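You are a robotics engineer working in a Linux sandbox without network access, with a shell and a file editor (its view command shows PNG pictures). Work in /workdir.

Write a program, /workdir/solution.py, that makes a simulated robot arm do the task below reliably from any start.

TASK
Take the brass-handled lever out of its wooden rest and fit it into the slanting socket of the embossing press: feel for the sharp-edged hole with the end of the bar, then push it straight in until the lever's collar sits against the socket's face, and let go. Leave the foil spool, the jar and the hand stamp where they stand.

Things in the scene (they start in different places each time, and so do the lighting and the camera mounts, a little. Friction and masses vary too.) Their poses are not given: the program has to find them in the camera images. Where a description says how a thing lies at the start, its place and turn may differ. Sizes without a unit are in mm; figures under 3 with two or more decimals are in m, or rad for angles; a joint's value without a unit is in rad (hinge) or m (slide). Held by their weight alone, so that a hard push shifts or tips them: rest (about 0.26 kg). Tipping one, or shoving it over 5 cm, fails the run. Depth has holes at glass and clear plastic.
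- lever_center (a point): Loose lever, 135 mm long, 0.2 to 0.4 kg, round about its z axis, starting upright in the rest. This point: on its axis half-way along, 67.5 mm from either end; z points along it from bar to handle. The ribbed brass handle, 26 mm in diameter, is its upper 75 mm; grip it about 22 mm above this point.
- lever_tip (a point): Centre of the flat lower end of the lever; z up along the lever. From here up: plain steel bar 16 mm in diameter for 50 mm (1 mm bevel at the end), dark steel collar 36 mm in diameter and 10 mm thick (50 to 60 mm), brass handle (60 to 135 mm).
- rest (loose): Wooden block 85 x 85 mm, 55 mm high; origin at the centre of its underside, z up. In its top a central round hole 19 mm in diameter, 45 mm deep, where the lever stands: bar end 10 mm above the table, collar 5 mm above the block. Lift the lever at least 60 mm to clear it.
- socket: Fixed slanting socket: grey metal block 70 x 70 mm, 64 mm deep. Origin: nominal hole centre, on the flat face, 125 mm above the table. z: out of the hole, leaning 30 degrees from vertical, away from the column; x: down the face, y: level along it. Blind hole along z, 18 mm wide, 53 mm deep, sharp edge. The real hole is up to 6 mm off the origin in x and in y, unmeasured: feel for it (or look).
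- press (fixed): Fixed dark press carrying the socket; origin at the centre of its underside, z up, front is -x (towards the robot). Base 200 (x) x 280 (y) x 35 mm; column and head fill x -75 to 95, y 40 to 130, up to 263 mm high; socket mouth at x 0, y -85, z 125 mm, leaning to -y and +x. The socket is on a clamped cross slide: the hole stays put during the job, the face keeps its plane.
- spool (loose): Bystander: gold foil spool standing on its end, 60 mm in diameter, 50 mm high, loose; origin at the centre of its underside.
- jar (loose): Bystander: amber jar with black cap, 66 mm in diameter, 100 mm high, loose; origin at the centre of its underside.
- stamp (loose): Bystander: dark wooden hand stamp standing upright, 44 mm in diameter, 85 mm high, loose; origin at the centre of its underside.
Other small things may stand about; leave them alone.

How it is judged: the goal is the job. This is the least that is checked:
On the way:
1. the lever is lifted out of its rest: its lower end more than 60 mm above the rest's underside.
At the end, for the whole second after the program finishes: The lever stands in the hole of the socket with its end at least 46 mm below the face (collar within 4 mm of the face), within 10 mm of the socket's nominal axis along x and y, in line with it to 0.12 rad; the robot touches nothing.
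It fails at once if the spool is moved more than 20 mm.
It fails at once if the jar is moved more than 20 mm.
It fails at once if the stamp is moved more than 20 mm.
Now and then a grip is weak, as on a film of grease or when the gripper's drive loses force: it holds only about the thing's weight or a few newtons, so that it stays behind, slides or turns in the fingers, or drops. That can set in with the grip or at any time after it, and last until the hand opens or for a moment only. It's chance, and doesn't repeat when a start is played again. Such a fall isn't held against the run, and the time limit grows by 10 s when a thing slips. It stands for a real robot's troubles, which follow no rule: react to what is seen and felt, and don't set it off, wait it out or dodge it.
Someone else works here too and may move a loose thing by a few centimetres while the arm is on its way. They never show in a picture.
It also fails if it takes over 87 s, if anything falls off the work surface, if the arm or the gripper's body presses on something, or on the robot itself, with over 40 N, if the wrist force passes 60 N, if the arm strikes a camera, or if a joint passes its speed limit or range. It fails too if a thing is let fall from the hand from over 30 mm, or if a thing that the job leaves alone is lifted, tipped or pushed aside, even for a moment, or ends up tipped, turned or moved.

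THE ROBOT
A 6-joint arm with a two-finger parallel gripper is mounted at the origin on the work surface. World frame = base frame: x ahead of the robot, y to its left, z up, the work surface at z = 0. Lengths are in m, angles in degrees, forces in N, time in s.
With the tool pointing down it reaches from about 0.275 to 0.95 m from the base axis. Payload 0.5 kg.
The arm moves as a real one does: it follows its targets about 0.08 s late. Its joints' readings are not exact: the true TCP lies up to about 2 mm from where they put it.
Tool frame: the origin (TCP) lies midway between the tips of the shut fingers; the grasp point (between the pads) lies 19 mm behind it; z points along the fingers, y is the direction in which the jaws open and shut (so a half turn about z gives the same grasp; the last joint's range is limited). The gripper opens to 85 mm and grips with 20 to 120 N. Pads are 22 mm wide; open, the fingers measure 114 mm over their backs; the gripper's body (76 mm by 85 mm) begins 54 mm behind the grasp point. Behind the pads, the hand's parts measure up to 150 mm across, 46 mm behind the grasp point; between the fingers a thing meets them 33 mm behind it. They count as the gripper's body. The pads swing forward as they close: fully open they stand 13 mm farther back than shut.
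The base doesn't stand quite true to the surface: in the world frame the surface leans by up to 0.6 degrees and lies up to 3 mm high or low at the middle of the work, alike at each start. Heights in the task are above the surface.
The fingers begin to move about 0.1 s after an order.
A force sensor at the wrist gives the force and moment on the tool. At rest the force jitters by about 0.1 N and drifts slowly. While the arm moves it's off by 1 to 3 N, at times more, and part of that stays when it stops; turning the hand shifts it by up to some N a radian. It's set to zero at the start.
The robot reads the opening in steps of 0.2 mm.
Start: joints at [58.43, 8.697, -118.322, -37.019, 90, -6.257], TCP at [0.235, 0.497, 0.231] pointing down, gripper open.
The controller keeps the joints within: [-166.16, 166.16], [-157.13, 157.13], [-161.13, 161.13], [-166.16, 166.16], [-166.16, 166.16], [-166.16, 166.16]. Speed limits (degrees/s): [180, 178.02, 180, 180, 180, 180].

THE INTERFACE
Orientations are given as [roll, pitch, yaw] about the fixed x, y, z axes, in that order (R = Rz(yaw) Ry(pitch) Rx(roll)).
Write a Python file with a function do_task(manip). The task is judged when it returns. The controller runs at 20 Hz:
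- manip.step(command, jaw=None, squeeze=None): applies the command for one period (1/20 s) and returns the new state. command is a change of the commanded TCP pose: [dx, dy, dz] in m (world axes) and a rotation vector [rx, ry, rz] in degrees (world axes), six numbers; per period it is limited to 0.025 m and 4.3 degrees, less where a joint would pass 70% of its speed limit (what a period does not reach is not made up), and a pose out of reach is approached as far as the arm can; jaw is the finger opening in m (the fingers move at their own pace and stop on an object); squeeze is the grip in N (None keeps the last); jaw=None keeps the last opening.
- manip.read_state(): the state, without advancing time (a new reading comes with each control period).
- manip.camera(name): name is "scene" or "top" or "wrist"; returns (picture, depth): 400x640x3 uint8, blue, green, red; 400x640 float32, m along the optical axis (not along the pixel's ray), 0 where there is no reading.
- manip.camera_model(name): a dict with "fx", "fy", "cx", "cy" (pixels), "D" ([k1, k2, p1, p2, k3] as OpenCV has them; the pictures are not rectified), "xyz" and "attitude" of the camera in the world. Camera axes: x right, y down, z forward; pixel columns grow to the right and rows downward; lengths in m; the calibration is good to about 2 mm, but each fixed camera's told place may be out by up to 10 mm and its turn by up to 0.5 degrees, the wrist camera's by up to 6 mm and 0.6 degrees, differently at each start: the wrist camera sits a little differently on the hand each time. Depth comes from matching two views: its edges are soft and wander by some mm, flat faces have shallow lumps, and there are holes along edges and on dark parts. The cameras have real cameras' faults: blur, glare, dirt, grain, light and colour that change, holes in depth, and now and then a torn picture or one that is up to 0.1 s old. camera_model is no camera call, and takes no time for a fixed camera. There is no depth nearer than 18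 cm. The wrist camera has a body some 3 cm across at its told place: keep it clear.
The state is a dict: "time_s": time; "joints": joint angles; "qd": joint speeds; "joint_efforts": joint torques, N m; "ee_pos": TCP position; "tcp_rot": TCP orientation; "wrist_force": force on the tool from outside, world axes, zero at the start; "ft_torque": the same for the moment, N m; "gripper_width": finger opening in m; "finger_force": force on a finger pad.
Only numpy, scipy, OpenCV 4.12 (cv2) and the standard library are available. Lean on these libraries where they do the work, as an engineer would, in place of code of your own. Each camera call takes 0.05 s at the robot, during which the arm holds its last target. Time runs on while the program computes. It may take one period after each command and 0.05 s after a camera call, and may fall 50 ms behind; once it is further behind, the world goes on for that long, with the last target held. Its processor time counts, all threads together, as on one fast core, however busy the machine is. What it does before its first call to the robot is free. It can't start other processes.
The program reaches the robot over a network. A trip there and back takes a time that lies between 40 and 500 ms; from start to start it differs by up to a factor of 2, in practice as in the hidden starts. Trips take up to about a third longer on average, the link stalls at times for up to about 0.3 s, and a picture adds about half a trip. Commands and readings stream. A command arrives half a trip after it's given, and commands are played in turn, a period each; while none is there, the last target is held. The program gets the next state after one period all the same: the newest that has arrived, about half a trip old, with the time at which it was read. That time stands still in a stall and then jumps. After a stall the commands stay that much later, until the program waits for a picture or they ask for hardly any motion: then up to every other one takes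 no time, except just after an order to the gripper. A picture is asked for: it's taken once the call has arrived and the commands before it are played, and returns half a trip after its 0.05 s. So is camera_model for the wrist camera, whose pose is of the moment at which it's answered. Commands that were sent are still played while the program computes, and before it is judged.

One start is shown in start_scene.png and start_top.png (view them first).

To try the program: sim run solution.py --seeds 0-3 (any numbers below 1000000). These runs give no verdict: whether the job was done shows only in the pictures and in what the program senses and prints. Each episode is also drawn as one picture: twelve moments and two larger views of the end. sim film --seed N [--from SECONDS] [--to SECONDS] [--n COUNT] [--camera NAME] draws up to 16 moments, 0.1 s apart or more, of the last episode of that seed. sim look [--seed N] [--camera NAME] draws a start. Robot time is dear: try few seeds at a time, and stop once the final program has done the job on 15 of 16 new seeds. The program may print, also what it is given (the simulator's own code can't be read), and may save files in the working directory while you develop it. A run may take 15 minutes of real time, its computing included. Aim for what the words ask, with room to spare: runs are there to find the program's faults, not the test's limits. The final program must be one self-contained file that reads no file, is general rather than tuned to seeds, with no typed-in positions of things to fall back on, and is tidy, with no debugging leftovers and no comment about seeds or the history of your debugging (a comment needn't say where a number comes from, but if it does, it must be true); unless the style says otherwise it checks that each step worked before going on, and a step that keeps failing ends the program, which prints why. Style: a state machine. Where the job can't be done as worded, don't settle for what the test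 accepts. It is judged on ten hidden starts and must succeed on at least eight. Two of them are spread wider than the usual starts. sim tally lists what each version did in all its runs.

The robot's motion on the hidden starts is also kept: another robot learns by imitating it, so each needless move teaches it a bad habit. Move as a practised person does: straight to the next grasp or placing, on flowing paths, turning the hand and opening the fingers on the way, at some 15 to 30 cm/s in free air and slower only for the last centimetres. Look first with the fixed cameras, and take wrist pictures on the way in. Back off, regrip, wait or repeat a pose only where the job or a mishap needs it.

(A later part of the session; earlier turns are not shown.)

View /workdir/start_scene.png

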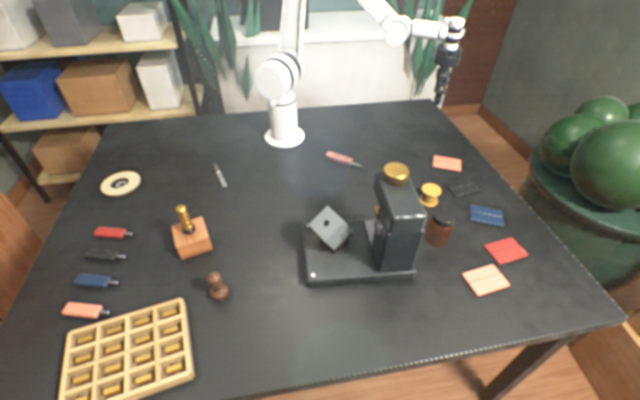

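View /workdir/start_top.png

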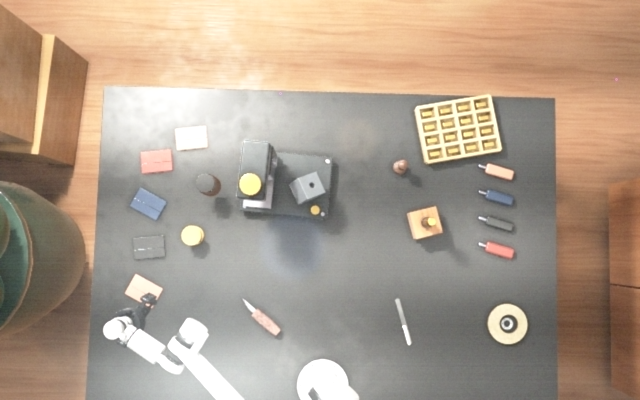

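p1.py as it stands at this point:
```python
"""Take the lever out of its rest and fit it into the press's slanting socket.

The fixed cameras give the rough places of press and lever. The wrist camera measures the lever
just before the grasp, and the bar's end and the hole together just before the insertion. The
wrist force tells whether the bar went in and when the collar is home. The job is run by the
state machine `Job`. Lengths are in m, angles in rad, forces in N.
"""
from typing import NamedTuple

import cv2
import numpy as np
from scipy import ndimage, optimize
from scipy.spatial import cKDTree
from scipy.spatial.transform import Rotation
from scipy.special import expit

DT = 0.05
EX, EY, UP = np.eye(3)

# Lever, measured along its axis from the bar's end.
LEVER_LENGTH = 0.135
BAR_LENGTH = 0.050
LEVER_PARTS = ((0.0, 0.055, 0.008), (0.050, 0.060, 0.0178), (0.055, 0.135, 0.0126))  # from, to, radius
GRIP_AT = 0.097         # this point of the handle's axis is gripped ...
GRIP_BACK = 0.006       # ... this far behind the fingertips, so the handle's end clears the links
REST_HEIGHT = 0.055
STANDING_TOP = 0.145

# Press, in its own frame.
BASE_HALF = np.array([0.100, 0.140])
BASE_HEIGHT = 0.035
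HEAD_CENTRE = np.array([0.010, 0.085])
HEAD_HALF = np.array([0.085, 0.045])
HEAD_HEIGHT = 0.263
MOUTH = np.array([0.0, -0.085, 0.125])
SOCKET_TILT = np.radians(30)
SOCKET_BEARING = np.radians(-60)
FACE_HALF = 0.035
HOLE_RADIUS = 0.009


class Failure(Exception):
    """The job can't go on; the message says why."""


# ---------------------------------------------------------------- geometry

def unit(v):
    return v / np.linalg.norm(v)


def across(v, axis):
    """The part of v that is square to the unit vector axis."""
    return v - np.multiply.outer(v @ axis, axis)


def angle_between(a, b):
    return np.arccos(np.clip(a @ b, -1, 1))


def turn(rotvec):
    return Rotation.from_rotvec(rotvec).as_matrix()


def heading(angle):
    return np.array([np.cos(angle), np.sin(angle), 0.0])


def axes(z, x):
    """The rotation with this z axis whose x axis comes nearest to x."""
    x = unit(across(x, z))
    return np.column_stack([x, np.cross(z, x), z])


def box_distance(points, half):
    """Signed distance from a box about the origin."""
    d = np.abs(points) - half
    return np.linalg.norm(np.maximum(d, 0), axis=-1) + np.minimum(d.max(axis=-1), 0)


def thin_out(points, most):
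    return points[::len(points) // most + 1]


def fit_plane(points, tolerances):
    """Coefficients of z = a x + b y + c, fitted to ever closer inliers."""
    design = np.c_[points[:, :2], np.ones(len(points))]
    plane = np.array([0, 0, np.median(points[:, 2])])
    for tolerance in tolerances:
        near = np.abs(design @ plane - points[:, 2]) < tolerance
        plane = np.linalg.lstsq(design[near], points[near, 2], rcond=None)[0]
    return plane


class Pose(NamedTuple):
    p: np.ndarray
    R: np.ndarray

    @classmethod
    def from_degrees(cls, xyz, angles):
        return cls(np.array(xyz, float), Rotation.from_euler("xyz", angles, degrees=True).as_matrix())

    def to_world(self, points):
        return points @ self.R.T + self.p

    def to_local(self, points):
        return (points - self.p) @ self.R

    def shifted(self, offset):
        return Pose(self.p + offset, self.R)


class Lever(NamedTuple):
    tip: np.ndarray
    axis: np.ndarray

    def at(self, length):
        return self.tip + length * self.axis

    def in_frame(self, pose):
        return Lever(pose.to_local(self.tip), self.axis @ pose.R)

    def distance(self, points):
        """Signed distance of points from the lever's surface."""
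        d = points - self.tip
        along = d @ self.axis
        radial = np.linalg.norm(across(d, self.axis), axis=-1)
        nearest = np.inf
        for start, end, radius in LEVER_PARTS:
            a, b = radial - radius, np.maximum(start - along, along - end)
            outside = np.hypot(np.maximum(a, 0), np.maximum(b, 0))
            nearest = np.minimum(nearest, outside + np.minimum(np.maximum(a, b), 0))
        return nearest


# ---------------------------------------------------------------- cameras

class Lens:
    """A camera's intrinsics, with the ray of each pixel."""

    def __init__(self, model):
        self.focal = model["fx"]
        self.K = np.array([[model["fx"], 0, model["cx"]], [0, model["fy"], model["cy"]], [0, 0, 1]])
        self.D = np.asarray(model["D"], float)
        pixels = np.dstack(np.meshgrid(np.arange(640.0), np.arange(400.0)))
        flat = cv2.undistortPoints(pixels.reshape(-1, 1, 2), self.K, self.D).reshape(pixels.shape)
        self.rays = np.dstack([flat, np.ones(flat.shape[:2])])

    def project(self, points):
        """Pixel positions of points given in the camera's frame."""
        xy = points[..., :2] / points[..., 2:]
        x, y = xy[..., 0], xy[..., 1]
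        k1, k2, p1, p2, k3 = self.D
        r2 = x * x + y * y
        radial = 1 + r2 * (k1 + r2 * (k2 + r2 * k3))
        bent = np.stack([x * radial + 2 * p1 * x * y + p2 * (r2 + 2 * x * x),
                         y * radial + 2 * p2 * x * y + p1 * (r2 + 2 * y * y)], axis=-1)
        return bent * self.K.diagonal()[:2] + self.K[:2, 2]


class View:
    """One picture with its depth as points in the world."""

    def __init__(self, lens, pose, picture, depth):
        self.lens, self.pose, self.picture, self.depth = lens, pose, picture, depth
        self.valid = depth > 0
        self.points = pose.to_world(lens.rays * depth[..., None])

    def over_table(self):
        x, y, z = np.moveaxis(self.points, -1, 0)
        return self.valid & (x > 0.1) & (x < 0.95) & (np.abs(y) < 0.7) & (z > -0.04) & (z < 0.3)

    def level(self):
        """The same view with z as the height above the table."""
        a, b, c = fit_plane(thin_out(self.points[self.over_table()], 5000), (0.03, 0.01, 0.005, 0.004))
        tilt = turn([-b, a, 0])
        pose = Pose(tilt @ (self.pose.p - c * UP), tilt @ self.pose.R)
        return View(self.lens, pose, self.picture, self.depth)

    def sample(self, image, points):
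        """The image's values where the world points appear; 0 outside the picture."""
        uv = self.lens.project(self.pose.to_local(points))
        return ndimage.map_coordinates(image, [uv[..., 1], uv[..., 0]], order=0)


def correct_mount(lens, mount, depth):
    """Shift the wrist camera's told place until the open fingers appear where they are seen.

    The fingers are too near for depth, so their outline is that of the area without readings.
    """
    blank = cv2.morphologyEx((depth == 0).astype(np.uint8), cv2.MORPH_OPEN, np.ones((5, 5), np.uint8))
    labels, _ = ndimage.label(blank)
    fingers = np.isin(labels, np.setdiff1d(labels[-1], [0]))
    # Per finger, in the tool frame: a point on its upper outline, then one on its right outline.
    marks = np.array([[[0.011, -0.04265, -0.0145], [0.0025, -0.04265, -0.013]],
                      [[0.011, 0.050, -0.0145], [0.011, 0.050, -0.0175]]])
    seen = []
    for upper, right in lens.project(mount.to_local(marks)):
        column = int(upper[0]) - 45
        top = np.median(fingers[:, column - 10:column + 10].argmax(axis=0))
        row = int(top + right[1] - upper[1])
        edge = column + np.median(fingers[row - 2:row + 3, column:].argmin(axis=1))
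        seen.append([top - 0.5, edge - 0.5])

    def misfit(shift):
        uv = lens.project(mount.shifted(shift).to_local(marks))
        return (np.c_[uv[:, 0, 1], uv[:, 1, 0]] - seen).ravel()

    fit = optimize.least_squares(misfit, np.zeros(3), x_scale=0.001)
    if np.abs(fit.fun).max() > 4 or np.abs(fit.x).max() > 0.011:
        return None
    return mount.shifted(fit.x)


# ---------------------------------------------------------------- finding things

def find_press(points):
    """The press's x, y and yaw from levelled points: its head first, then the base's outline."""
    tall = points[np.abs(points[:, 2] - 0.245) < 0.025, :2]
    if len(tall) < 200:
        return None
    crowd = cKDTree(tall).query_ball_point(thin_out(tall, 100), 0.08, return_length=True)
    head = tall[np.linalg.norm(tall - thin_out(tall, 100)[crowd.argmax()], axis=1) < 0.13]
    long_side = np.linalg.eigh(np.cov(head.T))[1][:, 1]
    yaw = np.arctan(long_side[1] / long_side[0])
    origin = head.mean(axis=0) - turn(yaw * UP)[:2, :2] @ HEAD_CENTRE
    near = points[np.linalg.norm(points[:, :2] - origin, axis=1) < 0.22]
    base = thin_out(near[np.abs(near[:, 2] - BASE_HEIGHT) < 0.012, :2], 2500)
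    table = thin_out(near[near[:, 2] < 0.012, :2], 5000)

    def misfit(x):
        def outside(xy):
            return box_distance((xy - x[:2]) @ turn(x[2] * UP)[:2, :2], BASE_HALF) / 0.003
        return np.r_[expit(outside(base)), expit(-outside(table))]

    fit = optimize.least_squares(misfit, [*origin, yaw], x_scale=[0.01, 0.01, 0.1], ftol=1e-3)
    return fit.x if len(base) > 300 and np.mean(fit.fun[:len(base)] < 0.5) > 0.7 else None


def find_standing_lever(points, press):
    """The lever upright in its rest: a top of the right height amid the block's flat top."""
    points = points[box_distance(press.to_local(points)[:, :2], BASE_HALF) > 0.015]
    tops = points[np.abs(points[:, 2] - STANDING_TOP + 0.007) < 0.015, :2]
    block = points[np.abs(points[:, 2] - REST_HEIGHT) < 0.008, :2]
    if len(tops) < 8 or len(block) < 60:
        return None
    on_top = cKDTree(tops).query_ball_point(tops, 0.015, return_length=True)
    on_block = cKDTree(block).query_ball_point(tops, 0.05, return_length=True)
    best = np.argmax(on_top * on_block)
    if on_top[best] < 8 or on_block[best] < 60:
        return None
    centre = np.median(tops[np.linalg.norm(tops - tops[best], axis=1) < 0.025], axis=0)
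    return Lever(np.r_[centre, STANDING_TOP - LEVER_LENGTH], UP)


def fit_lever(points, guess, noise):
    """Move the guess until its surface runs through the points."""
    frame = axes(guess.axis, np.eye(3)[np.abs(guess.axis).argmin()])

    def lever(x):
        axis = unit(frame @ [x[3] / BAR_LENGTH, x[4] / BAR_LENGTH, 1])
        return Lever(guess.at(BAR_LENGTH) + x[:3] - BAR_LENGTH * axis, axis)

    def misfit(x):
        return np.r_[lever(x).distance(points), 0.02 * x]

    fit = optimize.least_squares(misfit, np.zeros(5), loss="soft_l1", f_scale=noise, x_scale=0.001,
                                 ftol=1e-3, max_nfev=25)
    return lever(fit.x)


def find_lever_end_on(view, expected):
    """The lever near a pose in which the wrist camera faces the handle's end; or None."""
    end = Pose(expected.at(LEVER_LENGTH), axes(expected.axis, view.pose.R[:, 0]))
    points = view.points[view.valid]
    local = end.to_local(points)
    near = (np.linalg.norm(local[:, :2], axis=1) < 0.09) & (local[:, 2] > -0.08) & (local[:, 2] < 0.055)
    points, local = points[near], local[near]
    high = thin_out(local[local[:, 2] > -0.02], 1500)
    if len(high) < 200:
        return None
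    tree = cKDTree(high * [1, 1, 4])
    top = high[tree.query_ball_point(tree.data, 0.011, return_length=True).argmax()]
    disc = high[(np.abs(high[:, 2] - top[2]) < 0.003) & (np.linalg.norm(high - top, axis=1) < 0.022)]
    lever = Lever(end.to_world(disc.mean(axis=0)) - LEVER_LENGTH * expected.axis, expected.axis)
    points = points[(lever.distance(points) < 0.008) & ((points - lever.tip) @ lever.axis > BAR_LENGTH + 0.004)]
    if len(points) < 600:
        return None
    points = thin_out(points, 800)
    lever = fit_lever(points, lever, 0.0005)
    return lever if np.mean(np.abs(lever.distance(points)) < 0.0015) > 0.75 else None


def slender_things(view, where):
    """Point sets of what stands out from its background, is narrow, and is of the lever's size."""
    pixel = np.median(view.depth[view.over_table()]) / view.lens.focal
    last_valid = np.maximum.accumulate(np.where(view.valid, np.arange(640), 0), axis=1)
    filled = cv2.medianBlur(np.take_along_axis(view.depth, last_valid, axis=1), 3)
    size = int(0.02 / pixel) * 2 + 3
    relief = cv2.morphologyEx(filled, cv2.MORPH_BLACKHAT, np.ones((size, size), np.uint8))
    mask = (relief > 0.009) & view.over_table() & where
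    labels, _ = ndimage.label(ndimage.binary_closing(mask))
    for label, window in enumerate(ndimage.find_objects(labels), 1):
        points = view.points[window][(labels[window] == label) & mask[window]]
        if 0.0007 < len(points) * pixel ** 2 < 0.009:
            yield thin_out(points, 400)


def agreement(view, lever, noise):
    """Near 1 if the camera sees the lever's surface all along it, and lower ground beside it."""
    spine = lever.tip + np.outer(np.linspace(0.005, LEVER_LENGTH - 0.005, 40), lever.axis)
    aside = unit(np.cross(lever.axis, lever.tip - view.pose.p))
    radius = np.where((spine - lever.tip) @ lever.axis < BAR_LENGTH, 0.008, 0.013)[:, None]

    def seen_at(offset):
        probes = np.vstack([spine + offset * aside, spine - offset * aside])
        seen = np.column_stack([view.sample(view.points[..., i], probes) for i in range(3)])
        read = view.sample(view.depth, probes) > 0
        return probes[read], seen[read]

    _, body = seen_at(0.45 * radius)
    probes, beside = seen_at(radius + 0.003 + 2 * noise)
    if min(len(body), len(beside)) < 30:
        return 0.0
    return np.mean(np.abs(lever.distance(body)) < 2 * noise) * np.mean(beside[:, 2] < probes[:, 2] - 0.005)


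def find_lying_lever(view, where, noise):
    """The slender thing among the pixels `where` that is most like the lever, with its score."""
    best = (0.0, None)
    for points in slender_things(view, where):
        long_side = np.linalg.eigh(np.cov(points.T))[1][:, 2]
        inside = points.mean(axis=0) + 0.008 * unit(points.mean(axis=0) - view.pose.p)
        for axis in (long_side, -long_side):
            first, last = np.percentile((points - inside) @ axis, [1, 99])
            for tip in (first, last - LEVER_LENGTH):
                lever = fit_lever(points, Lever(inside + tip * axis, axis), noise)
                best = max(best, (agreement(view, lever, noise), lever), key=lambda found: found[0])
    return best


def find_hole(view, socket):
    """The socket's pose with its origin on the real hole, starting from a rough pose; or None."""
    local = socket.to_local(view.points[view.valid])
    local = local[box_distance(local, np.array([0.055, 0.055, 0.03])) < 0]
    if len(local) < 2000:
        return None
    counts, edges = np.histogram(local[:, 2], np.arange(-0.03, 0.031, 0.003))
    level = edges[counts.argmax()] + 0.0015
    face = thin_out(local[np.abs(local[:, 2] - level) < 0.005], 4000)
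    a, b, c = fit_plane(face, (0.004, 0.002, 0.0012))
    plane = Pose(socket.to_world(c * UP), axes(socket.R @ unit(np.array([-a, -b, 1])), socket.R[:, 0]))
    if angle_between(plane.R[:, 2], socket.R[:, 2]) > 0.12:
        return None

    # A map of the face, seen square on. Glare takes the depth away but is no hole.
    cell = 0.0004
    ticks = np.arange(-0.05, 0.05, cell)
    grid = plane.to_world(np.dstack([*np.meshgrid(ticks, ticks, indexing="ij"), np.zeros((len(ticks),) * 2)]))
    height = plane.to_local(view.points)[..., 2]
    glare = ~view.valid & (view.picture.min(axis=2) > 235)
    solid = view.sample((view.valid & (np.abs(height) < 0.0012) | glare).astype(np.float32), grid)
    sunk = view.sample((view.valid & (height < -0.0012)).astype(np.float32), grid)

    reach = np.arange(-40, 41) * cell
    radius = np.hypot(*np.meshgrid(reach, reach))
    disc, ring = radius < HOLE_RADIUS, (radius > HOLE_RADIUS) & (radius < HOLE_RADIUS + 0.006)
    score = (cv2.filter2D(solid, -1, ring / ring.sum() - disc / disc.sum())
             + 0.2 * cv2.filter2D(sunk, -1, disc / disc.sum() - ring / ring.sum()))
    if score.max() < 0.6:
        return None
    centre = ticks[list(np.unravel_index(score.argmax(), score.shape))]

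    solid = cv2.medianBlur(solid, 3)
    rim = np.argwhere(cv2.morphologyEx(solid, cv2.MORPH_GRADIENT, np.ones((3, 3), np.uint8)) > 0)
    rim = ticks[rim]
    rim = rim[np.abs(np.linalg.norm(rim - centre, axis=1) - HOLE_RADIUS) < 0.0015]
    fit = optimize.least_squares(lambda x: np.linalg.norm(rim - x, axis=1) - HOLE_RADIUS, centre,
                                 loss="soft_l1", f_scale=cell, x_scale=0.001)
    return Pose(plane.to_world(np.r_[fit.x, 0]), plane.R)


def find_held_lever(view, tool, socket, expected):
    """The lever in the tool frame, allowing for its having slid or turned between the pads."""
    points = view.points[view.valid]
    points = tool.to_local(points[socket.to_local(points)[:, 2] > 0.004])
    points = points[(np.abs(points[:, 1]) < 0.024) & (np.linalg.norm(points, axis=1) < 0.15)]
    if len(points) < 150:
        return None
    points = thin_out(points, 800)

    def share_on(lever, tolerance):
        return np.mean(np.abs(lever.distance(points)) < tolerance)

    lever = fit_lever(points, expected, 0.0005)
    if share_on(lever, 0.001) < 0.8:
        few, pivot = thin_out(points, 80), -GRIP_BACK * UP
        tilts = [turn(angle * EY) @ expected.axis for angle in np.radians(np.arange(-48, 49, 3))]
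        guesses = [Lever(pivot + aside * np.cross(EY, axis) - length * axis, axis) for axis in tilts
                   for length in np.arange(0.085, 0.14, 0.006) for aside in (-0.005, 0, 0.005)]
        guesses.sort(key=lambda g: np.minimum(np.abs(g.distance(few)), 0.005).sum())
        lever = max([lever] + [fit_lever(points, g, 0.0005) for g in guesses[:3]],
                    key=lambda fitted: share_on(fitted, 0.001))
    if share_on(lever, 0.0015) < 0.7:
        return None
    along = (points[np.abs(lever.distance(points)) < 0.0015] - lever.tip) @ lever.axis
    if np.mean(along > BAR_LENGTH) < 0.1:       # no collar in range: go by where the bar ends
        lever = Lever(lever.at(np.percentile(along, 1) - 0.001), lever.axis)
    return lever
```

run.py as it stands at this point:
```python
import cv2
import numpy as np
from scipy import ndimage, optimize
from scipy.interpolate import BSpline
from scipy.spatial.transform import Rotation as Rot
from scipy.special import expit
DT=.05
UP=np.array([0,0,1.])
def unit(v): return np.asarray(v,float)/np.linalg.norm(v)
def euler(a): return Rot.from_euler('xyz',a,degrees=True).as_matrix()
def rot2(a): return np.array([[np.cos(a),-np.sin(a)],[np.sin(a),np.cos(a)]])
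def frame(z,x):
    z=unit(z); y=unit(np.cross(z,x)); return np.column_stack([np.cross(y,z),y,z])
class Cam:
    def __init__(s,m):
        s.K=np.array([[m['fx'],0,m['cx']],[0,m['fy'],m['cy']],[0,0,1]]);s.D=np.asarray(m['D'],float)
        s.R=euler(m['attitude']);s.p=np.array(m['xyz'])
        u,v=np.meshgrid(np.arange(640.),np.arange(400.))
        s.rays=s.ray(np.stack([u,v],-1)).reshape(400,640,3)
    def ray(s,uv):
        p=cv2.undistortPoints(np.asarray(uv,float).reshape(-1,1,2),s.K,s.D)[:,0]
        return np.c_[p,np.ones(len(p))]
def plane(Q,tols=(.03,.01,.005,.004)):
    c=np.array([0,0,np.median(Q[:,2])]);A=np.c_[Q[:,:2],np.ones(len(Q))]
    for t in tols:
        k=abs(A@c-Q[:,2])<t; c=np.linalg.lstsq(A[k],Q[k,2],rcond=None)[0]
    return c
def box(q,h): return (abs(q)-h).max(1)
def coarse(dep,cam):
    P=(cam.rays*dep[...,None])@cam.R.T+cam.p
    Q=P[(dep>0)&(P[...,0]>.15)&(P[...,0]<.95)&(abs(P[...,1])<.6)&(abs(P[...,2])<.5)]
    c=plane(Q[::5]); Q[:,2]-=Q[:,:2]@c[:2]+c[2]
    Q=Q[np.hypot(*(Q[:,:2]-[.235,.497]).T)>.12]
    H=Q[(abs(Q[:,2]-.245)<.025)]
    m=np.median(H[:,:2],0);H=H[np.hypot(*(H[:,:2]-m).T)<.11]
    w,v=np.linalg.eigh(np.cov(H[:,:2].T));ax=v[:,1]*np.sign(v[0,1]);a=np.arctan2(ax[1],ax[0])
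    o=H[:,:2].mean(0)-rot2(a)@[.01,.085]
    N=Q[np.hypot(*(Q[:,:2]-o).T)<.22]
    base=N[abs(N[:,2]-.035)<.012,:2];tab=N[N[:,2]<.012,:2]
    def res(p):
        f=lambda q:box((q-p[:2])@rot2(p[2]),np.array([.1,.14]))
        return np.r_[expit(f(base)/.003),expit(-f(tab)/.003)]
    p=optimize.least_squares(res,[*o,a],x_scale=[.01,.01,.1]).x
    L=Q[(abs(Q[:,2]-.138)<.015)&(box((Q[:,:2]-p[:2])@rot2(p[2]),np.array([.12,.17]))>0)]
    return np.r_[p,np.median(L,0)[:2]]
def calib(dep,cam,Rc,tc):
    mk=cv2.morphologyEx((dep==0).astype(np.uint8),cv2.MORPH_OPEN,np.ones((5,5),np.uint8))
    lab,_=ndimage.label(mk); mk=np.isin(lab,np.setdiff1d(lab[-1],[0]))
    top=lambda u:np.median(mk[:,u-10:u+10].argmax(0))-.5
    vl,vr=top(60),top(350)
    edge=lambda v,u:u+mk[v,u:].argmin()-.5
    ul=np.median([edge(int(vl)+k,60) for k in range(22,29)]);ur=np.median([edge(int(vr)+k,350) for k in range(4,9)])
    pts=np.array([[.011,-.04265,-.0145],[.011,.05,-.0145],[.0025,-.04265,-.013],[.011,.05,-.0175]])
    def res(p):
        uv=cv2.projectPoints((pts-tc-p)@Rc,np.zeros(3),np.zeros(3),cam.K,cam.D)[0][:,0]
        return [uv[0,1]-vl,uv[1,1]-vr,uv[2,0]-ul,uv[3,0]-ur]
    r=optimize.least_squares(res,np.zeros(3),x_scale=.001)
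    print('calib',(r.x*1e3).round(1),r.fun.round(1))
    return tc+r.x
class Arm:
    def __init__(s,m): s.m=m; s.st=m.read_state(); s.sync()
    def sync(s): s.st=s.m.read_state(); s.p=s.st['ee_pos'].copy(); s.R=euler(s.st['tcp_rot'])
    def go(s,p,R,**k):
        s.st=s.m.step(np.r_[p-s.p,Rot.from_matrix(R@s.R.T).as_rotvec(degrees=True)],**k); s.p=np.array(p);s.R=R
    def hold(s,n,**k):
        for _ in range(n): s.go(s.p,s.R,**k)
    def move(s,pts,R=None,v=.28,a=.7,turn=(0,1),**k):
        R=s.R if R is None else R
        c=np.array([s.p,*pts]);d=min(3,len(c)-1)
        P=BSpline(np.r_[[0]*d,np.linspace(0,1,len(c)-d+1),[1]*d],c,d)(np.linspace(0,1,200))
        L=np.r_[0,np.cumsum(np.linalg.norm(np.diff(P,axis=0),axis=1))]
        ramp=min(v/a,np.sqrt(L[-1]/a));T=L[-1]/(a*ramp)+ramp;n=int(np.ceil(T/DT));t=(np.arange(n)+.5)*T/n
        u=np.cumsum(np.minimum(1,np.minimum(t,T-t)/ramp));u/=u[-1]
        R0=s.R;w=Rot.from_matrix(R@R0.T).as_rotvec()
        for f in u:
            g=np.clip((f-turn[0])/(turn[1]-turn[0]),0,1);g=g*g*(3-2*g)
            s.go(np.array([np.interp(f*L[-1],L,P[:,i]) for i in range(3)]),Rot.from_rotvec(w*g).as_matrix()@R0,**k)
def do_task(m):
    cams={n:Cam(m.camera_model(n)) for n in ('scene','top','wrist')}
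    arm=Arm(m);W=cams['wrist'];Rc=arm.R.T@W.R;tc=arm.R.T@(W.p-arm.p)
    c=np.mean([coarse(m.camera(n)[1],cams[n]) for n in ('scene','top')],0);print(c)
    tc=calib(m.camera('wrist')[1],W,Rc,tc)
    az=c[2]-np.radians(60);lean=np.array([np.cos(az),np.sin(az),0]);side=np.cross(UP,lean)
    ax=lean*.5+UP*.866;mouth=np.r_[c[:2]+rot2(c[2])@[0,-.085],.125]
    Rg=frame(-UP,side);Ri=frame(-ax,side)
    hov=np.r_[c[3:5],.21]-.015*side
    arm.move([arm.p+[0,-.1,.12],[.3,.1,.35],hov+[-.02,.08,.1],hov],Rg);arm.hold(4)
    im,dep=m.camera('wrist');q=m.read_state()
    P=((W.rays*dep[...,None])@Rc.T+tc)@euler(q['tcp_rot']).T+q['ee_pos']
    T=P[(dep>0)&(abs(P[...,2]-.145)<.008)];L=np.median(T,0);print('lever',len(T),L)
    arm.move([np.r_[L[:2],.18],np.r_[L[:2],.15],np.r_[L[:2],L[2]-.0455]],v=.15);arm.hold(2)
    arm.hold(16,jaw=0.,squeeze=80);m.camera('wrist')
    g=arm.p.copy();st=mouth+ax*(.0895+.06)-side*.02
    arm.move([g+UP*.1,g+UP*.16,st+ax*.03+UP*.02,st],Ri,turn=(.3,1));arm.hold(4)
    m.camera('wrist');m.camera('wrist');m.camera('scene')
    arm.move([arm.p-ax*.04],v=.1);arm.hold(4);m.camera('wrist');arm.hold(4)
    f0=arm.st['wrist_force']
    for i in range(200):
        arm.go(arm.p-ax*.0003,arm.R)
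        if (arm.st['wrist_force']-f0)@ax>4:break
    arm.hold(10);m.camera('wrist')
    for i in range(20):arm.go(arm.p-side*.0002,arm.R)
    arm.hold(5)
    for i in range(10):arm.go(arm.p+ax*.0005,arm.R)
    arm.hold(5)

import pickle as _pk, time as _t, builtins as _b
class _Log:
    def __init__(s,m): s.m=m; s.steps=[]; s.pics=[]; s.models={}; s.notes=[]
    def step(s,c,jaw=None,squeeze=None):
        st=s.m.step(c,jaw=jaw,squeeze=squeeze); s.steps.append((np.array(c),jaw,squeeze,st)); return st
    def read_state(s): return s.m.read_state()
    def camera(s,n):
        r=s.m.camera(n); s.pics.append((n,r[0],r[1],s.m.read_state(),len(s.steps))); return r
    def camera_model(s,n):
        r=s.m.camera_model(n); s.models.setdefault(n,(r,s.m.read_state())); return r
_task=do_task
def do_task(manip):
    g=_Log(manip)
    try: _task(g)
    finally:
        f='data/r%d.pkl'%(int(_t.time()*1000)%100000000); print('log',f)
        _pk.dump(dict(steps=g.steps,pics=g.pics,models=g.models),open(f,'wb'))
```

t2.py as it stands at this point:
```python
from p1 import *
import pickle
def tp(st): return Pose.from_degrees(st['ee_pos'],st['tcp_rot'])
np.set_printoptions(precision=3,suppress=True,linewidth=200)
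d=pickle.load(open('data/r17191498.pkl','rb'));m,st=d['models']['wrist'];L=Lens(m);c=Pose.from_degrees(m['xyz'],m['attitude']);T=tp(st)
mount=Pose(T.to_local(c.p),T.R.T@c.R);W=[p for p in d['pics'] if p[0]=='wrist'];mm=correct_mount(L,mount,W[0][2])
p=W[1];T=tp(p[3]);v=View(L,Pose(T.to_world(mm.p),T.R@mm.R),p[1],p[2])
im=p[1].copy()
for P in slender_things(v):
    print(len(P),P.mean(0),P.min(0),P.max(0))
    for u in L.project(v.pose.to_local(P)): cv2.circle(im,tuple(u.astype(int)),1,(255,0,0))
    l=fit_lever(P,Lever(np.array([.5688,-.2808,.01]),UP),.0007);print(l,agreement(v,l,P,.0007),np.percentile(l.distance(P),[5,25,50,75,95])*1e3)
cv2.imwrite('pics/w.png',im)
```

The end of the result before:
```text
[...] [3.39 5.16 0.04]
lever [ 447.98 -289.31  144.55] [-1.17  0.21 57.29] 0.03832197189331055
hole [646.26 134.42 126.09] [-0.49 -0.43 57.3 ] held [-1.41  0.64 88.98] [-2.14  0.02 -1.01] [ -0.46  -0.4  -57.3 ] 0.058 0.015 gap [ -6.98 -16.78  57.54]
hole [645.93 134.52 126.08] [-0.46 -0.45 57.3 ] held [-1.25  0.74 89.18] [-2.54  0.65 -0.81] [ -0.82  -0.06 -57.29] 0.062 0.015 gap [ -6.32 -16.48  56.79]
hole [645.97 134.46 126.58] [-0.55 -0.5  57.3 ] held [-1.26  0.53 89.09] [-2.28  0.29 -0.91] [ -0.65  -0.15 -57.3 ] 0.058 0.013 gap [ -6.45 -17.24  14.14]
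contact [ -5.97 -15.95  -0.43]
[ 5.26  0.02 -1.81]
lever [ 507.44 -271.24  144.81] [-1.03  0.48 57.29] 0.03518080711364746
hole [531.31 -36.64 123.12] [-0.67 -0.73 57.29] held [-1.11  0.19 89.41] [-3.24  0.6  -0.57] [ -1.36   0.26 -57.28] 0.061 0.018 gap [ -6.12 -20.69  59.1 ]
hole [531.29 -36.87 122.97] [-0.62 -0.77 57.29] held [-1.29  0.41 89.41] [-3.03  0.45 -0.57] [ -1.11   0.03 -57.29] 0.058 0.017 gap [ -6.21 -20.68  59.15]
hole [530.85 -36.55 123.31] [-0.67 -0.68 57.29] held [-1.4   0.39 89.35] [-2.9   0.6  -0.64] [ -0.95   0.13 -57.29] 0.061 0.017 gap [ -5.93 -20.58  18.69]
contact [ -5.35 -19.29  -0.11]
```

```bash
cd /workdir; python3 - <<'E'
s=open('p1.py').read()
s=s.replace('''from typing import NamedTuple
''','''from collections import Counter
from typing import NamedTuple
''').replace("from scipy.spatial import cKDTree","from scipy.interpolate import BSpline\nfrom scipy.spatial import cKDTree")
s=s.replace('''HOLE_RADIUS = 0.009
''','''HOLE_RADIUS = 0.009

# Hand. A grip's slant is the angle between fingers and lever, with the bar towards the camera.
IN_LINE_SLANT = np.radians(5)       # shows the camera the bar's end past the collar
LYING_SLANT = np.radians(40)        # keeps the hand's body off the table
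JAW_OPEN = 0.058
SQUEEZE = 80.0
HELD_WIDTH = (0.021, 0.030)
WRIST_RANGE = np.radians(158)
HAND_BOXES = (((0, 0, -0.026), (0.012, 0.045, 0.024)),      # centre and half size in the tool frame
              ((0, 0, -0.075), (0.022, 0.075, 0.022)),
              ((0, 0, -0.135), (0.040, 0.045, 0.060)),
              ((0, 0, -0.250), (0.055, 0.055, 0.055)),
              ((0.067, 0.022, -0.145), (0.025, 0.030, 0.025)))

# Motion.
TRAVEL_SPEED = 0.28
ACCELERATION = 0.6
TURN_RATE = np.radians(70)
FEEL_SPEED = 0.016
PUSH_SPEED = 0.04
SAFE_HEIGHT = HEAD_HEIGHT + 0.04
BUMP_FORCE = 16.0
TOUCH_FORCE = 6.0
JAM_FORCE = 18.0
TIME_LIMIT = 82.0
''')
s=s.replace('''def fit_lever(points, guess, noise):
    """Move the guess until its surface runs through the points."""''','''def fit_lever(points, guess, noise, pivot=None):
    """Move the guess until its surface runs through the points, and its axis near the pivot."""''')
s=s.replace('''        return np.r_[lever(x).distance(points), 0.02 * x]
''','''        moved = lever(x)
        off_pivot = [] if pivot is None else 3 * across(pivot - moved.tip, moved.axis)
        return np.r_[moved.distance(points), off_pivot, 0.02 * x]
''')
s=s.replace("    lever = fit_lever(points, expected, 0.0005)\n","    pivot = -GRIP_BACK * UP\n    lever = fit_lever(points, expected, 0.0005, pivot)\n").replace("few, pivot = thin_out(points, 80), -GRIP_BACK * UP","few = thin_out(points, 80)").replace("fit_lever(points, g, 0.0005)","fit_lever(points, g, 0.0005, pivot)")
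s=s.replace('''        inside = points.mean(axis=0) + 0.008''','''        if abs(long_side[2]) > 0.75:
            continue
        inside = points.mean(axis=0) + 0.008''')
open('p1.py','w').write(s)
E
cat > p2.py <<'E'


class Terrain:
    """A height map of everything but the lever, to try poses of the hand against."""

    CELL = 0.005
    CORNER = np.array([0.0, -0.8])

    def __init__(self, fixed_views, close_view, lever):
        self.heights = np.full((220, 320), -0.01)
        for view, margin in [(view, 0.03) for view in fixed_views] + [(close_view, 0.006)]:
            points = view.points[view.over_table()]
            points = points[points[:, 2] > 0.01]
            if view is not close_view:      # near the lever, only the close view is exact enough
                points = points[np.linalg.norm((points - lever.at(0.07))[:, :2], axis=1) > 0.09]
            points = points[lever.distance(points) > margin]
            np.maximum.at(self.heights, self.cells(points), points[:, 2])
        self.heights = ndimage.grey_dilation(self.heights, size=2)
        self.hand = np.vstack([
            np.stack(np.meshgrid(*[np.linspace(c - h, c + h, int(h / 0.005) + 2) for c, h in zip(*box)]),
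                     axis=-1).reshape(-1, 3) for box in HAND_BOXES])

    def cells(self, points):
        index = ((points[:, :2] - self.CORNER) / self.CELL).astype(int)
        return tuple(np.clip(index, 0, np.array(self.heights.shape) - 1).T)

    def admits(self, tool):
        """Whether the hand can come in along its fingers to this pose."""
        for back in (0.0, 0.03, 0.06, 0.09):
            hand = tool.to_world(self.hand - back * UP)
            if np.sum(hand[:, 2] < self.heights[self.cells(hand)]) > 2:
                return False
        return True

    def free_spots(self, near):
        """Places in easy reach with bare table all round, nearest first."""
        room = ndimage.distance_transform_edt(self.heights < 0.012) * self.CELL
        spots = np.argwhere(room > 0.1) * self.CELL + self.CORNER
        spots = spots[(np.abs(np.linalg.norm(spots, axis=1) - 0.5) < 0.14) & (np.abs(spots[:, 1]) < spots[:, 0])]
        return spots[np.argsort(np.linalg.norm(spots - near[:2], axis=1))]


# ---------------------------------------------------------------- poses and paths

def gripped(slant):
    """The lever in the tool frame, for a grip with this slant."""
    axis = -np.array([np.sin(slant), 0, np.cos(slant)])
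    return Lever(-GRIP_BACK * UP - GRIP_AT * axis, axis)


def tool_pose(held, lever, camera_side):
    """The tool pose that brings `held` (tool frame) onto `lever`, with the camera on that side."""
    R = axes(lever.axis, camera_side) @ axes(held.axis, np.cross(held.axis, EY)).T
    return Pose(lever.tip - R @ held.tip, R)


def last_joint(tool):
    """The last joint's angle for a tool pose, to a few degrees."""
    wrist = tool.to_world(-0.27 * UP)
    swing = np.arctan2(wrist[1], wrist[0]) - 0.06 / np.hypot(wrist[0], wrist[1])
    zero = np.cross(tool.R[:, 2], heading(swing + np.pi / 2)) @ tool.R
    return -np.arctan2(zero[1], zero[0])


def within_wrist_range(tool, pivot):
    """The pose turned about the vertical through pivot, just enough for the last joint's range."""
    for _ in range(3):
        angle = last_joint(tool)
        R = turn((angle - np.clip(angle, -WRIST_RANGE, WRIST_RANGE)) * UP)
        tool = Pose(pivot + R @ (tool.p - pivot), R @ tool.R)
    return tool


def curve(controls):
    """Points along a smooth curve that touches each leg of the control polygon."""
    degree = min(2, len(controls) - 1)
    knots = np.r_[np.zeros(degree), np.linspace(0, 1, len(controls) - degree + 1), np.ones(degree)]
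    return BSpline(knots, np.array(controls), degree)(np.linspace(0, 1, 160))


def turning(start, goal):
    """The turn between two tool poses as swing and twist, the way round that the last joint allows."""
    swing = Rotation.align_vectors(goal.R[:, 2], start.R[:, 2])[0].as_rotvec()
    left = (turn(swing) @ start.R).T @ goal.R
    twist = np.arctan2(left[1, 0], left[0, 0])
    twist += 2 * np.pi * np.round((last_joint(goal) - last_joint(start) - twist) / (2 * np.pi))
    return swing, twist


def timed_path(start, via, goal, speed, end_speed, turn_between):
    """Tool poses, one per period, along a curve; the hand turns between two shares of its length."""
    points = curve([start.p, *via, goal.p])
    legs = np.diff(points, axis=0)
    steps = np.maximum(np.linalg.norm(legs, axis=1), 1e-7)
    length = np.r_[0, np.cumsum(steps)]
    share = np.clip((length / length[-1] - turn_between[0]) / (turn_between[1] - turn_between[0]), 0, 1)
    share = share * share * (3 - 2 * share)
    swing, twist = turning(start, goal)
    turn_per_length = np.hypot(np.linalg.norm(swing), twist) * np.gradient(share, length)
    bend = np.r_[0, np.linalg.norm(np.diff(legs / steps[:, None], axis=0), axis=1) / steps[1:], 0]
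    limit = np.minimum(speed, np.minimum(TURN_RATE / (turn_per_length + 1e-9), np.sqrt(1.0 / (bend + 1e-9))))
    limit[0], limit[-1] = 0.0, end_speed
    reachable = limit[None, :] ** 2 + 2 * ACCELERATION * np.abs(length[:, None] - length[None, :])
    speeds = np.sqrt(reachable.min(axis=1))
    times = np.r_[0, np.cumsum(2 * steps / (speeds[1:] + speeds[:-1]))]
    for t in np.linspace(0, times[-1], int(times[-1] / DT) + 2)[1:]:
        done = np.interp(t, times, share)
        yield Pose(np.array([np.interp(t, times, column) for column in points.T]),
                   turn(done * swing) @ start.R @ turn(done * twist * UP))


# ---------------------------------------------------------------- the arm

class Arm:
    """Keeps track of the commanded pose, and moves while watching force and grip."""

    def __init__(self, manip):
        self.manip = manip
        self.state = manip.read_state()
        self.target = self.pose

    @property
    def pose(self):
        return Pose.from_degrees(self.state["ee_pos"], self.state["tcp_rot"])

    @property
    def force(self):
        return np.array(self.state["wrist_force"])

    @property
    def holding(self):
        return HELD_WIDTH[0] < self.state["gripper_width"] < HELD_WIDTH[1]

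    def send(self, target, jaw=None):
        rotation = Rotation.from_matrix(target.R @ self.target.R.T).as_rotvec(degrees=True)
        self.state = self.manip.step(np.r_[target.p - self.target.p, rotation], jaw=jaw, squeeze=SQUEEZE)
        self.target = target

    def settle(self):
        """Wait until the arm has come to rest at its target."""
        for _ in range(20):
            before, time = self.pose.p, self.state["time_s"]
            self.send(self.target)
            still = self.state["time_s"] > time and np.linalg.norm(self.pose.p - before) < 0.0006
            if still and np.linalg.norm(self.pose.p - self.target.p) < 0.003:
                return
        self.target = self.pose     # it can't get there, so go on from where it is

    def give_way(self, back):
        """Take the target back to where the arm is, plus an offset."""
        offset = self.pose.p + back - self.target.p
        periods = int(np.linalg.norm(offset) / 0.02) + 1
        for _ in range(periods):
            self.send(self.target.shifted(offset / periods))

    def move(self, goal, via=(), speed=TRAVEL_SPEED, end_speed=0.0, turn_between=(0, 1), jaw=None,
             carrying=False):
        """Follow a curve to the goal. Returns "done", or "bumped" or "lost" if cut short."""
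        unloaded = self.force
        path = timed_path(self.target, via, goal, speed, end_speed, turn_between)
        for target in path:
            stride = target.p - self.target.p
            self.send(target, jaw)
            push = self.force - unloaded
            if np.linalg.norm(push) > BUMP_FORCE:
                self.give_way(0.008 * unit(push))
                self.settle()
                return "bumped"
            if carrying and not self.holding:
                for share in (0.8, 0.6, 0.4, 0.2):
                    self.send(self.target.shifted(share * stride))
                return "lost"
        return "done"

    def close(self):
        """Shut the fingers; True if they grip something as wide as the handle."""
        for _ in range(30):
            width, time = self.state["gripper_width"], self.state["time_s"]
            self.send(self.target, jaw=0.0)
            stopped = self.state["time_s"] > time and abs(self.state["gripper_width"] - width) < 0.0003
            if stopped and (self.state["finger_force"] > SQUEEZE / 2 or width < HELD_WIDTH[0]):
                break
        return self.holding and self.state["finger_force"] > SQUEEZE / 2

    def open(self):
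        """Open the fingers, and wait until they are clear of the lever."""
        for _ in range(30):
            self.send(self.target, jaw=JAW_OPEN)
            if self.state["gripper_width"] > 0.034:
                return
        raise Failure("the fingers don't open")


# ---------------------------------------------------------------- the job

class Job:
    """The state machine. Each state is a method that returns the next state, or None at the end."""

    MOST_VISITS = 6

    def __init__(self, manip):
        self.manip = manip
        models = {name: manip.camera_model(name) for name in ("scene", "top", "wrist")}
        self.arm = Arm(manip)
        self.lenses = {name: Lens(model) for name, model in models.items()}
        self.places = {name: Pose.from_degrees(model["xyz"], model["attitude"]) for name, model in models.items()}
        tool, camera = self.arm.pose, self.places["wrist"]
        self.mount = Pose(tool.to_local(camera.p), tool.R.T @ camera.R)
        self.first_views = self.last_views = None
        self.press = self.socket = self.terrain = None
        self.lever = None       # in the world, as last seen
        self.held = None        # in the tool frame
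        self.grip = None        # the tool pose planned for the grasp
        self.misses = 0

    def run(self):
        visits = Counter()
        state = self.survey
        while state:
            visits[state] += 1
            if visits[state] > self.MOST_VISITS:
                raise Failure(f"step {state.__name__} keeps failing")
            if self.arm.state["time_s"] > TIME_LIMIT + 10 * bool(visits[self.search]):
                raise Failure(f"out of time before step {state.__name__}")
            print(f"{self.arm.state['time_s']:5.1f} s  {state.__name__}")
            state = state()

    # -- helpers

    def fixed_views(self):
        return [View(self.lenses[name], self.places[name], *self.manip.camera(name)).level()
                for name in ("scene", "top")]

    def wrist_view(self):
        self.arm.settle()
        picture, depth = self.manip.camera("wrist")
        self.arm.state = self.manip.read_state()
        tool = self.arm.pose
        return View(self.lenses["wrist"], Pose(tool.to_world(self.mount.p), tool.R @ self.mount.R), picture, depth)

    def near_head(self, points):
        return box_distance(self.press.to_local(points)[..., :2] - HEAD_CENTRE, HEAD_HALF) < 0.11

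    def travel(self, goal, lead_out=(), lead_in=(), **options):
        """Move to the goal, arching only as far as the press's head and the robot's base require."""
        start = self.arm.target.p
        middle = ([start, *lead_out][-1] + [*lead_in, goal.p][0]) / 2
        outward = unit(across(middle, UP))

        def cost(arch):
            path = curve([start, *lead_out, middle + arch, *lead_in, goal.p])
            too_low = np.maximum(SAFE_HEIGHT - path[:, 2], 0) * self.near_head(path)
            too_near = np.maximum(0.3 - np.linalg.norm(path[:, :2], axis=1), 0)
            return 20 * (too_low.max() + too_near.max()) + np.linalg.norm(arch)

        arch = min((up * UP + out * outward for up in np.arange(0, 0.3, 0.04) for out in (0, 0.05, 0.1, 0.2)), key=cost)
        return self.arm.move(goal, [*lead_out, middle + arch, *lead_in], **options)

    def rise_to(self, height):
        """Control points that lead straight up, if the hand is lower than this."""
        rise = height - self.arm.target.p[2]
        return [self.arm.target.p + share * rise * UP for share in (0.3, 1)] if rise > 0.01 else []

    def in_line_grip(self, lever):
        """The jaws shut along the socket's slope, so that leaning the lever doesn't turn it in them."""
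        return tool_pose(gripped(IN_LINE_SLANT), lever, self.socket.R[:, 1])

    def end_view_pose(self, lever):
        """Where the handle's end is just within the wrist camera's depth range, clear of the fingers."""
        R = self.in_line_grip(lever).R
        return Pose(lever.at(LEVER_LENGTH) - R @ [0.012, 0, 0.062], R)

    def seated(self):
        normal = self.socket.R[:, 2]
        return Lever(self.socket.p - BAR_LENGTH * normal, normal)

    def held_in_line(self):
        return angle_between(self.held.axis, -UP) < LYING_SLANT / 2

    def seated_pose(self):
        """The tool pose with the held lever home. A slanted hand is put where it is most upright."""
        down, level = self.socket.R[:, 0], self.socket.R[:, 1]
        return tool_pose(self.held, self.seated(), level if self.held_in_line() else level - down)

    def socket_view_pose(self):
        """Short of the socket, with the hole in sight beside the bar's end."""
        R = self.seated_pose().R
        beyond_tip = [0.026, 0.005, 0.055] if self.held_in_line() else [0.0, 0.04, 0.06]
        return Pose(self.socket.p - R @ (self.held.tip + beyond_tip), R)

    def push_in(self, home):
        """Advance along the hole's axis until something resists. Returns the bar's depth, or None if lost."""
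        arm, normal = self.arm, self.socket.R[:, 2]
        unloaded, time = arm.force, -1.0

        def depth_at(pose):
            return BAR_LENGTH - (pose.p - home.p) @ normal

        for _ in range(160):
            if not arm.holding:
                return None
            depth, sent = depth_at(arm.pose), depth_at(arm.target)
            load = arm.force - unloaded
            sliding = 0.006 < depth < BAR_LENGTH - 0.002
            if load @ normal > (JAM_FORCE if sliding else TOUCH_FORCE) or np.linalg.norm(load) > 1.5 * JAM_FORCE:
                break
            if depth > BAR_LENGTH + 0.004:
                break
            speed = np.interp(sent, [0.005, 0.012, 0.042, 0.049], [FEEL_SPEED, PUSH_SPEED, PUSH_SPEED, FEEL_SPEED])
            stride = np.clip(depth + 0.003 + 0.2 * speed - sent, 0, speed * DT)
            fresh, time = arm.state["time_s"] > time, arm.state["time_s"]
            arm.send(arm.target.shifted(-normal * stride * fresh))
        arm.send(arm.target.shifted(normal * (depth_at(arm.target) - depth_at(arm.pose))))
        return depth_at(arm.pose)

    # -- states

    def survey(self):
        """Find press and lever with the fixed cameras, and check the wrist camera on the fingers."""
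        views = self.first_views = self.fixed_views()
        clouds = [view.points[view.over_table()] for view in views]
        clouds = [cloud[np.linalg.norm((cloud - self.arm.pose.p)[:, :2], axis=1) > 0.12] for cloud in clouds]
        fits = [fit for fit in map(find_press, clouds) if fit is not None]
        if not fits or np.any(np.ptp(fits, axis=0) > [0.05, 0.05, 0.1]):
            return self.survey
        x, y, yaw = np.mean(fits, axis=0)
        self.press = Pose(np.array([x, y, 0.0]), turn(yaw * UP))
        lean = heading(yaw + SOCKET_BEARING)
        self.socket = Pose(self.press.to_world(MOUTH), axes(np.cos(SOCKET_TILT) * UP + np.sin(SOCKET_TILT) * lean, lean))
        levers = [lever for lever in (find_standing_lever(cloud, self.press) for cloud in clouds) if lever]
        if not levers:
            return self.survey
        self.lever = Lever(np.mean([lever.tip for lever in levers], axis=0), UP)
        mount = correct_mount(self.lenses["wrist"], self.mount, self.manip.camera("wrist")[1])
        if mount is None:
            return self.survey
        self.mount = mount
        return self.reach

    def reach(self):
        """Go above the handle's end, and measure the lever from there."""
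        goal = self.end_view_pose(self.lever)
        far = np.linalg.norm(across(goal.p - self.arm.target.p, self.lever.axis)) > 0.1
        lead_in = [goal.p + 0.05 * self.lever.axis] if far else []
        if self.travel(goal, lead_in=lead_in, jaw=JAW_OPEN) != "done":
            return self.search
        for _ in range(2):
            lever = find_lever_end_on(self.wrist_view(), self.lever)
            if lever:
                self.lever, self.grip = lever, self.in_line_grip(lever)
                return self.grasp
        return self.search

    def grasp(self):
        """Come in along the fingers and shut them on the handle."""
        arm, back = self.arm, -self.grip.R[:, 2]
        above = self.grip.p + 0.085 * back
        far = np.linalg.norm(arm.target.p - above) > 0.1
        lead_in = [np.r_[above[:2], arm.target.p[2]]] if far else []
        arrived = arm.move(self.grip, [*lead_in, above, self.grip.p + 0.04 * back], speed=0.18,
                           turn_between=(0, 0.6), jaw=JAW_OPEN) == "done"
        if arrived and arm.close():
            held = self.lever.in_frame(self.grip)
            self.held = gripped(np.arctan2(-held.axis[0], -held.axis[2]))
            if self.lever_in_socket():
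                return self.push_home
            return self.carry if angle_between(self.held.axis, -UP) < LYING_SLANT + 0.15 else self.lay_down
        print("no firm grip on the handle")
        arm.open()
        arm.move(self.grip.shifted(0.07 * back), speed=0.15)
        return self.reach if self.lever.axis[2] > 0.7 else self.search

    def lever_in_socket(self):
        tip = self.socket.to_local(self.lever.tip)
        return np.hypot(tip[0], tip[1]) < 0.02 and -0.06 < tip[2] < 0 and self.lever.axis @ self.socket.R[:, 2] > 0.95

    def carry(self):
        """Lift the lever straight up, then swing it over to just short of the socket."""
        goal = self.socket_view_pose()
        standing = self.lever.axis[2] > 0.7
        lead_out = self.rise_to(self.arm.target.p[2] + 0.135 if standing else SAFE_HEIGHT)
        lead_in = [goal.p + 0.02 * self.socket.R[:, 2]]
        result = self.travel(goal, lead_out, lead_in, turn_between=(0.28, 0.95), carrying=True)
        if result == "bumped":
            return self.carry
        return self.aim if result == "done" else self.lost

    def aim(self):
        """Measure the hole and the bar's end in one picture."""
        view = self.wrist_view()
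        if not self.arm.holding:
            return self.lost
        socket = find_hole(view, self.socket)
        held = socket and find_held_lever(view, self.arm.pose, socket, self.held)
        if not held:
            print("the lever is not in sight" if socket else "the hole is not in sight")
            self.arm.move(self.arm.target.shifted(self.arm.target.R @ [-0.006, -0.006, -0.006]), speed=0.1)
            return self.aim
        self.socket, self.held = socket, held
        return self.insert

    def insert(self):
        """Bring the bar's end to the hole, feel it enter, and push until the collar stops it."""
        arm, normal, home = self.arm, self.socket.R[:, 2], self.seated_pose()
        spots = [np.zeros(3)]
        if self.misses:     # looking again wasn't enough, so feel around the place as well
            spots += [0.003 * self.socket.R @ heading(angle) for angle in np.radians(np.arange(0, 360, 60))]
        for index, spot in enumerate(spots):
            mouth = home.shifted(spot + (BAR_LENGTH + 0.005) * normal)
            via = [] if index else [mouth.p + 0.022 * normal, mouth.p + 0.008 * normal]
            result = arm.move(mouth, via, speed=0.12, end_speed=FEEL_SPEED, turn_between=(0, 0.7), carrying=True)
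            if result == "bumped":
                break
            depth = self.push_in(home) if result == "done" else None
            if depth is None:
                return self.lost
            print(f"the bar stops {1000 * depth:.1f} mm below the face")
            if depth > BAR_LENGTH / 2:
                return self.release
            arm.move(arm.target.shifted((depth + 0.005) * normal), speed=0.05)
        self.misses += 1
        goal = self.socket_view_pose()
        arm.move(goal, [arm.target.p + 0.03 * normal], speed=0.15)
        return self.aim

    def push_home(self):
        """Push on a lever that was left standing out of the socket."""
        tip = self.socket.to_local(self.lever.tip)
        self.push_in(self.grip.shifted(-(BAR_LENGTH + tip[2]) * self.socket.R[:, 2]))
        return self.release

    def release(self):
        """Let go, and draw back along the fingers to where the lever can be seen."""
        arm = self.arm
        arm.open()
        self.lever = self.seated()
        back = -arm.target.R[:, 2]
        arm.move(self.end_view_pose(self.lever), [arm.target.p + 0.02 * back, arm.target.p + 0.08 * back],
                 speed=0.2, turn_between=(0.5, 1))
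        return self.verify

    def verify(self):
        """Check that the collar sits against the face."""
        for _ in range(2):
            lever = find_lever_end_on(self.wrist_view(), self.seated())
            if lever:
                break
        else:
            return self.search
        self.lever = lever
        gap = self.socket.to_local(lever.at(BAR_LENGTH))[2]
        print(f"the collar is {1000 * gap:.1f} mm from the face")
        if self.lever_in_socket() and gap < 0.0025:
            return None
        self.grip = self.in_line_grip(lever)
        return self.grasp

    def lost(self):
        """The lever has left the fingers: look first where it most likely is."""
        here = self.arm.pose.to_world(self.held.tip)
        if np.linalg.norm(here - self.socket.p) < 0.06 and self.socket.to_local(here)[2] < 0.015:
            return self.release
        if self.lever.axis[2] > 0.7 and np.linalg.norm((here - self.lever.tip)[:2]) < 0.08:
            return self.reach
        return self.search

    def search(self):
        """Move the arm out of the way, and look for the lever with the fixed cameras."""
        start = self.arm.target
        outward = unit(across(start.p, UP))
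        aside = Pose(0.33 * outward + (SAFE_HEIGHT + 0.04) * UP, axes(-UP, outward))
        self.travel(aside, self.rise_to(0.25), turn_between=(0.3, 1), jaw=JAW_OPEN)
        self.arm.settle()
        views = self.last_views = self.fixed_views()
        best = (0.3, None)
        for view, first in zip(views, self.first_views):
            points = view.points[view.over_table()]
            if np.sum(self.seated().distance(points[points[:, 2] > 0.165]) < 0.025) > 25:
                self.lever = self.seated()
                return self.reach
            standing = find_standing_lever(points, self.press)
            if standing:
                self.lever = standing
                return self.reach
            nearer = view.valid & first.valid & (first.depth - view.depth > 0.012)
            new = ndimage.binary_dilation(ndimage.binary_opening(nearer, np.ones((2, 2))), iterations=2)
            best = max(best, find_lying_lever(view, new, 0.0025), key=lambda found: found[0])
        if best[1] is None:
            print("the lever is nowhere to be seen")
            return self.search
        self.lever = best[1]
        return self.inspect

    def inspect(self):
        """Measure a fallen lever from above, and choose a grip that the surroundings allow."""
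        middle = self.lever.at(LEVER_LENGTH / 2)
        height = SAFE_HEIGHT if self.near_head(middle) else middle[2] + 0.2
        R = axes(-UP, -self.lever.axis)
        self.travel(within_wrist_range(Pose(np.r_[middle[:2], height] - 0.02 * R[:, 0], R), middle))
        earlier = None
        for _ in range(12):
            view = self.wrist_view()
            score, lever = find_lying_lever(view, np.linalg.norm(view.points - middle, axis=2) < 0.16, 0.001)
            if score < 0.5:
                return self.search
            if earlier and max(np.linalg.norm(lever.at(s) - earlier.at(s)) for s in (0, LEVER_LENGTH)) < 0.002:
                break       # it has stopped rolling
            earlier = lever
        self.lever, self.terrain = lever, Terrain(self.last_views, view, lever)
        for slant in (LYING_SLANT, *np.radians([90, 65, 115])):
            for lean in np.radians([0, 20, -20]):
                grip = tool_pose(gripped(slant), lever, turn(lean * lever.axis) @ UP)
                self.grip = within_wrist_range(grip, lever.at(GRIP_AT))
                if self.terrain.admits(self.grip):
                    return self.grasp
        raise Failure("the lever lies where the hand can't get at it")

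    def lay_down(self):
        """A lever that could only be gripped crosswise is laid in the open, to be gripped anew."""
        for spot in self.terrain.free_spots(self.lever.tip)[::20]:
            axis = unit(-unit(np.r_[spot, 0]) - 0.066 * UP)     # it lies on its collar and its handle's end
            lever = Lever(np.r_[spot, 0.018] - 0.06 * axis, axis)
            if self.terrain.admits(tool_pose(gripped(LYING_SLANT), lever, UP)):
                break
        else:
            raise Failure("there is no room to lay the lever down")
        arm, goal = self.arm, tool_pose(self.held, lever, UP)
        result = self.travel(goal.shifted(0.012 * UP), self.rise_to(0.22), [goal.p + 0.2 * UP, goal.p + 0.04 * UP],
                             end_speed=FEEL_SPEED, turn_between=(0.25, 0.8), carrying=True)
        if result != "done":
            return self.lay_down if result == "bumped" else self.search
        unloaded = arm.force
        while arm.target.p[2] > goal.p[2] - 0.015 and arm.force[2] - unloaded[2] < TOUCH_FORCE:
            arm.send(arm.target.shifted(-FEEL_SPEED * DT * UP))
        arm.give_way(np.zeros(3))
        arm.open()
        arm.move(arm.target.shifted(0.06 * UP))
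        self.lever = lever
        return self.inspect


def do_task(manip):
    try:
        Job(manip).run()
    except Failure as reason:
        print(f"Stopped: {reason}.")
    else:
        print("The lever is home in the socket.")
E
cat > mk.sh <<'E'
cat p1.py p2.py > solution.py; cat solution.py logw.py > run.py
E
sh mk.sh; cat > t3.py <<'E'
from solution import *
import pickle
d=pickle.load(open('data/r17191498.pkl','rb'))
for c,j,s,st in d['steps'][::20]: print(np.degrees(last_joint(Pose.from_degrees(st['ee_pos'],st['tcp_rot']))).round(1),st['joints'].round(1))
np.set_printoptions(precision=3,suppress=True)
print(tool_pose(gripped(IN_LINE_SLANT),Lever(np.array([.5,0,.01]),UP),EX))
print(tool_pose(gripped(LYING_SLANT),Lever(np.array([.5,0,.02]),-EX),UP))
E
python3 t3.py
```

```text
-6.2 [  58.4    8.7 -118.3  -37.    90.    -6.3]
-13.8 [  45.4  -15.6 -124.9  -19.8   90.   -13.8]
-34.4 [   3.6  -27.3 -130.4  -13.5   90.   -34.4]
-41.7 [ -23.9   -1.9 -118.3  -26.6   90.   -41.7]
-45.4 [ -32.6   18.7 -108.8  -37.7   90.1  -45.4]
-44.5 [ -31.7   30.9 -110.8  -51.7   90.1  -44.5]
-44.5 [ -31.7   30.2 -111.   -50.9   90.1  -44.5]
-39.5 [ -24.5   13.  -103.   -16.4  102.3  -38.4]
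-36.2 [ -17.3   14.5 -105.2  -14.   115.7  -33.8]
-34.7 [ -15.9   16.  -108.7  -19.5  116.   -32.3]
-34.5 [ -15.6   16.4 -109.3  -20.4  116.1  -32. ]
-34.2 [ -15.4   16.7 -109.8  -21.4  116.2  -31.7]
-34.0 [ -15.1   17.  -110.4  -22.3  116.3  -31.5]
-33.8 [ -15.    17.1 -110.5  -22.9  116.3  -31.3]
-33.8 [ -15.    17.  -110.7  -23.2  116.3  -31.3]
Pose(p=array([0.499, 0.   , 0.101]), R=array([[ 0.996,  0.   , -0.087],
       [ 0.   , -1.   ,  0.   ],
       [-0.087,  0.   , -0.996]]))
Pose(p=array([0.408, 0.   , 0.016]), R=array([[ 0.643,  0.   ,  0.766],
       [ 0.   , -1.   ,  0.   ],
       [ 0.766,  0.   , -0.643]]))
```

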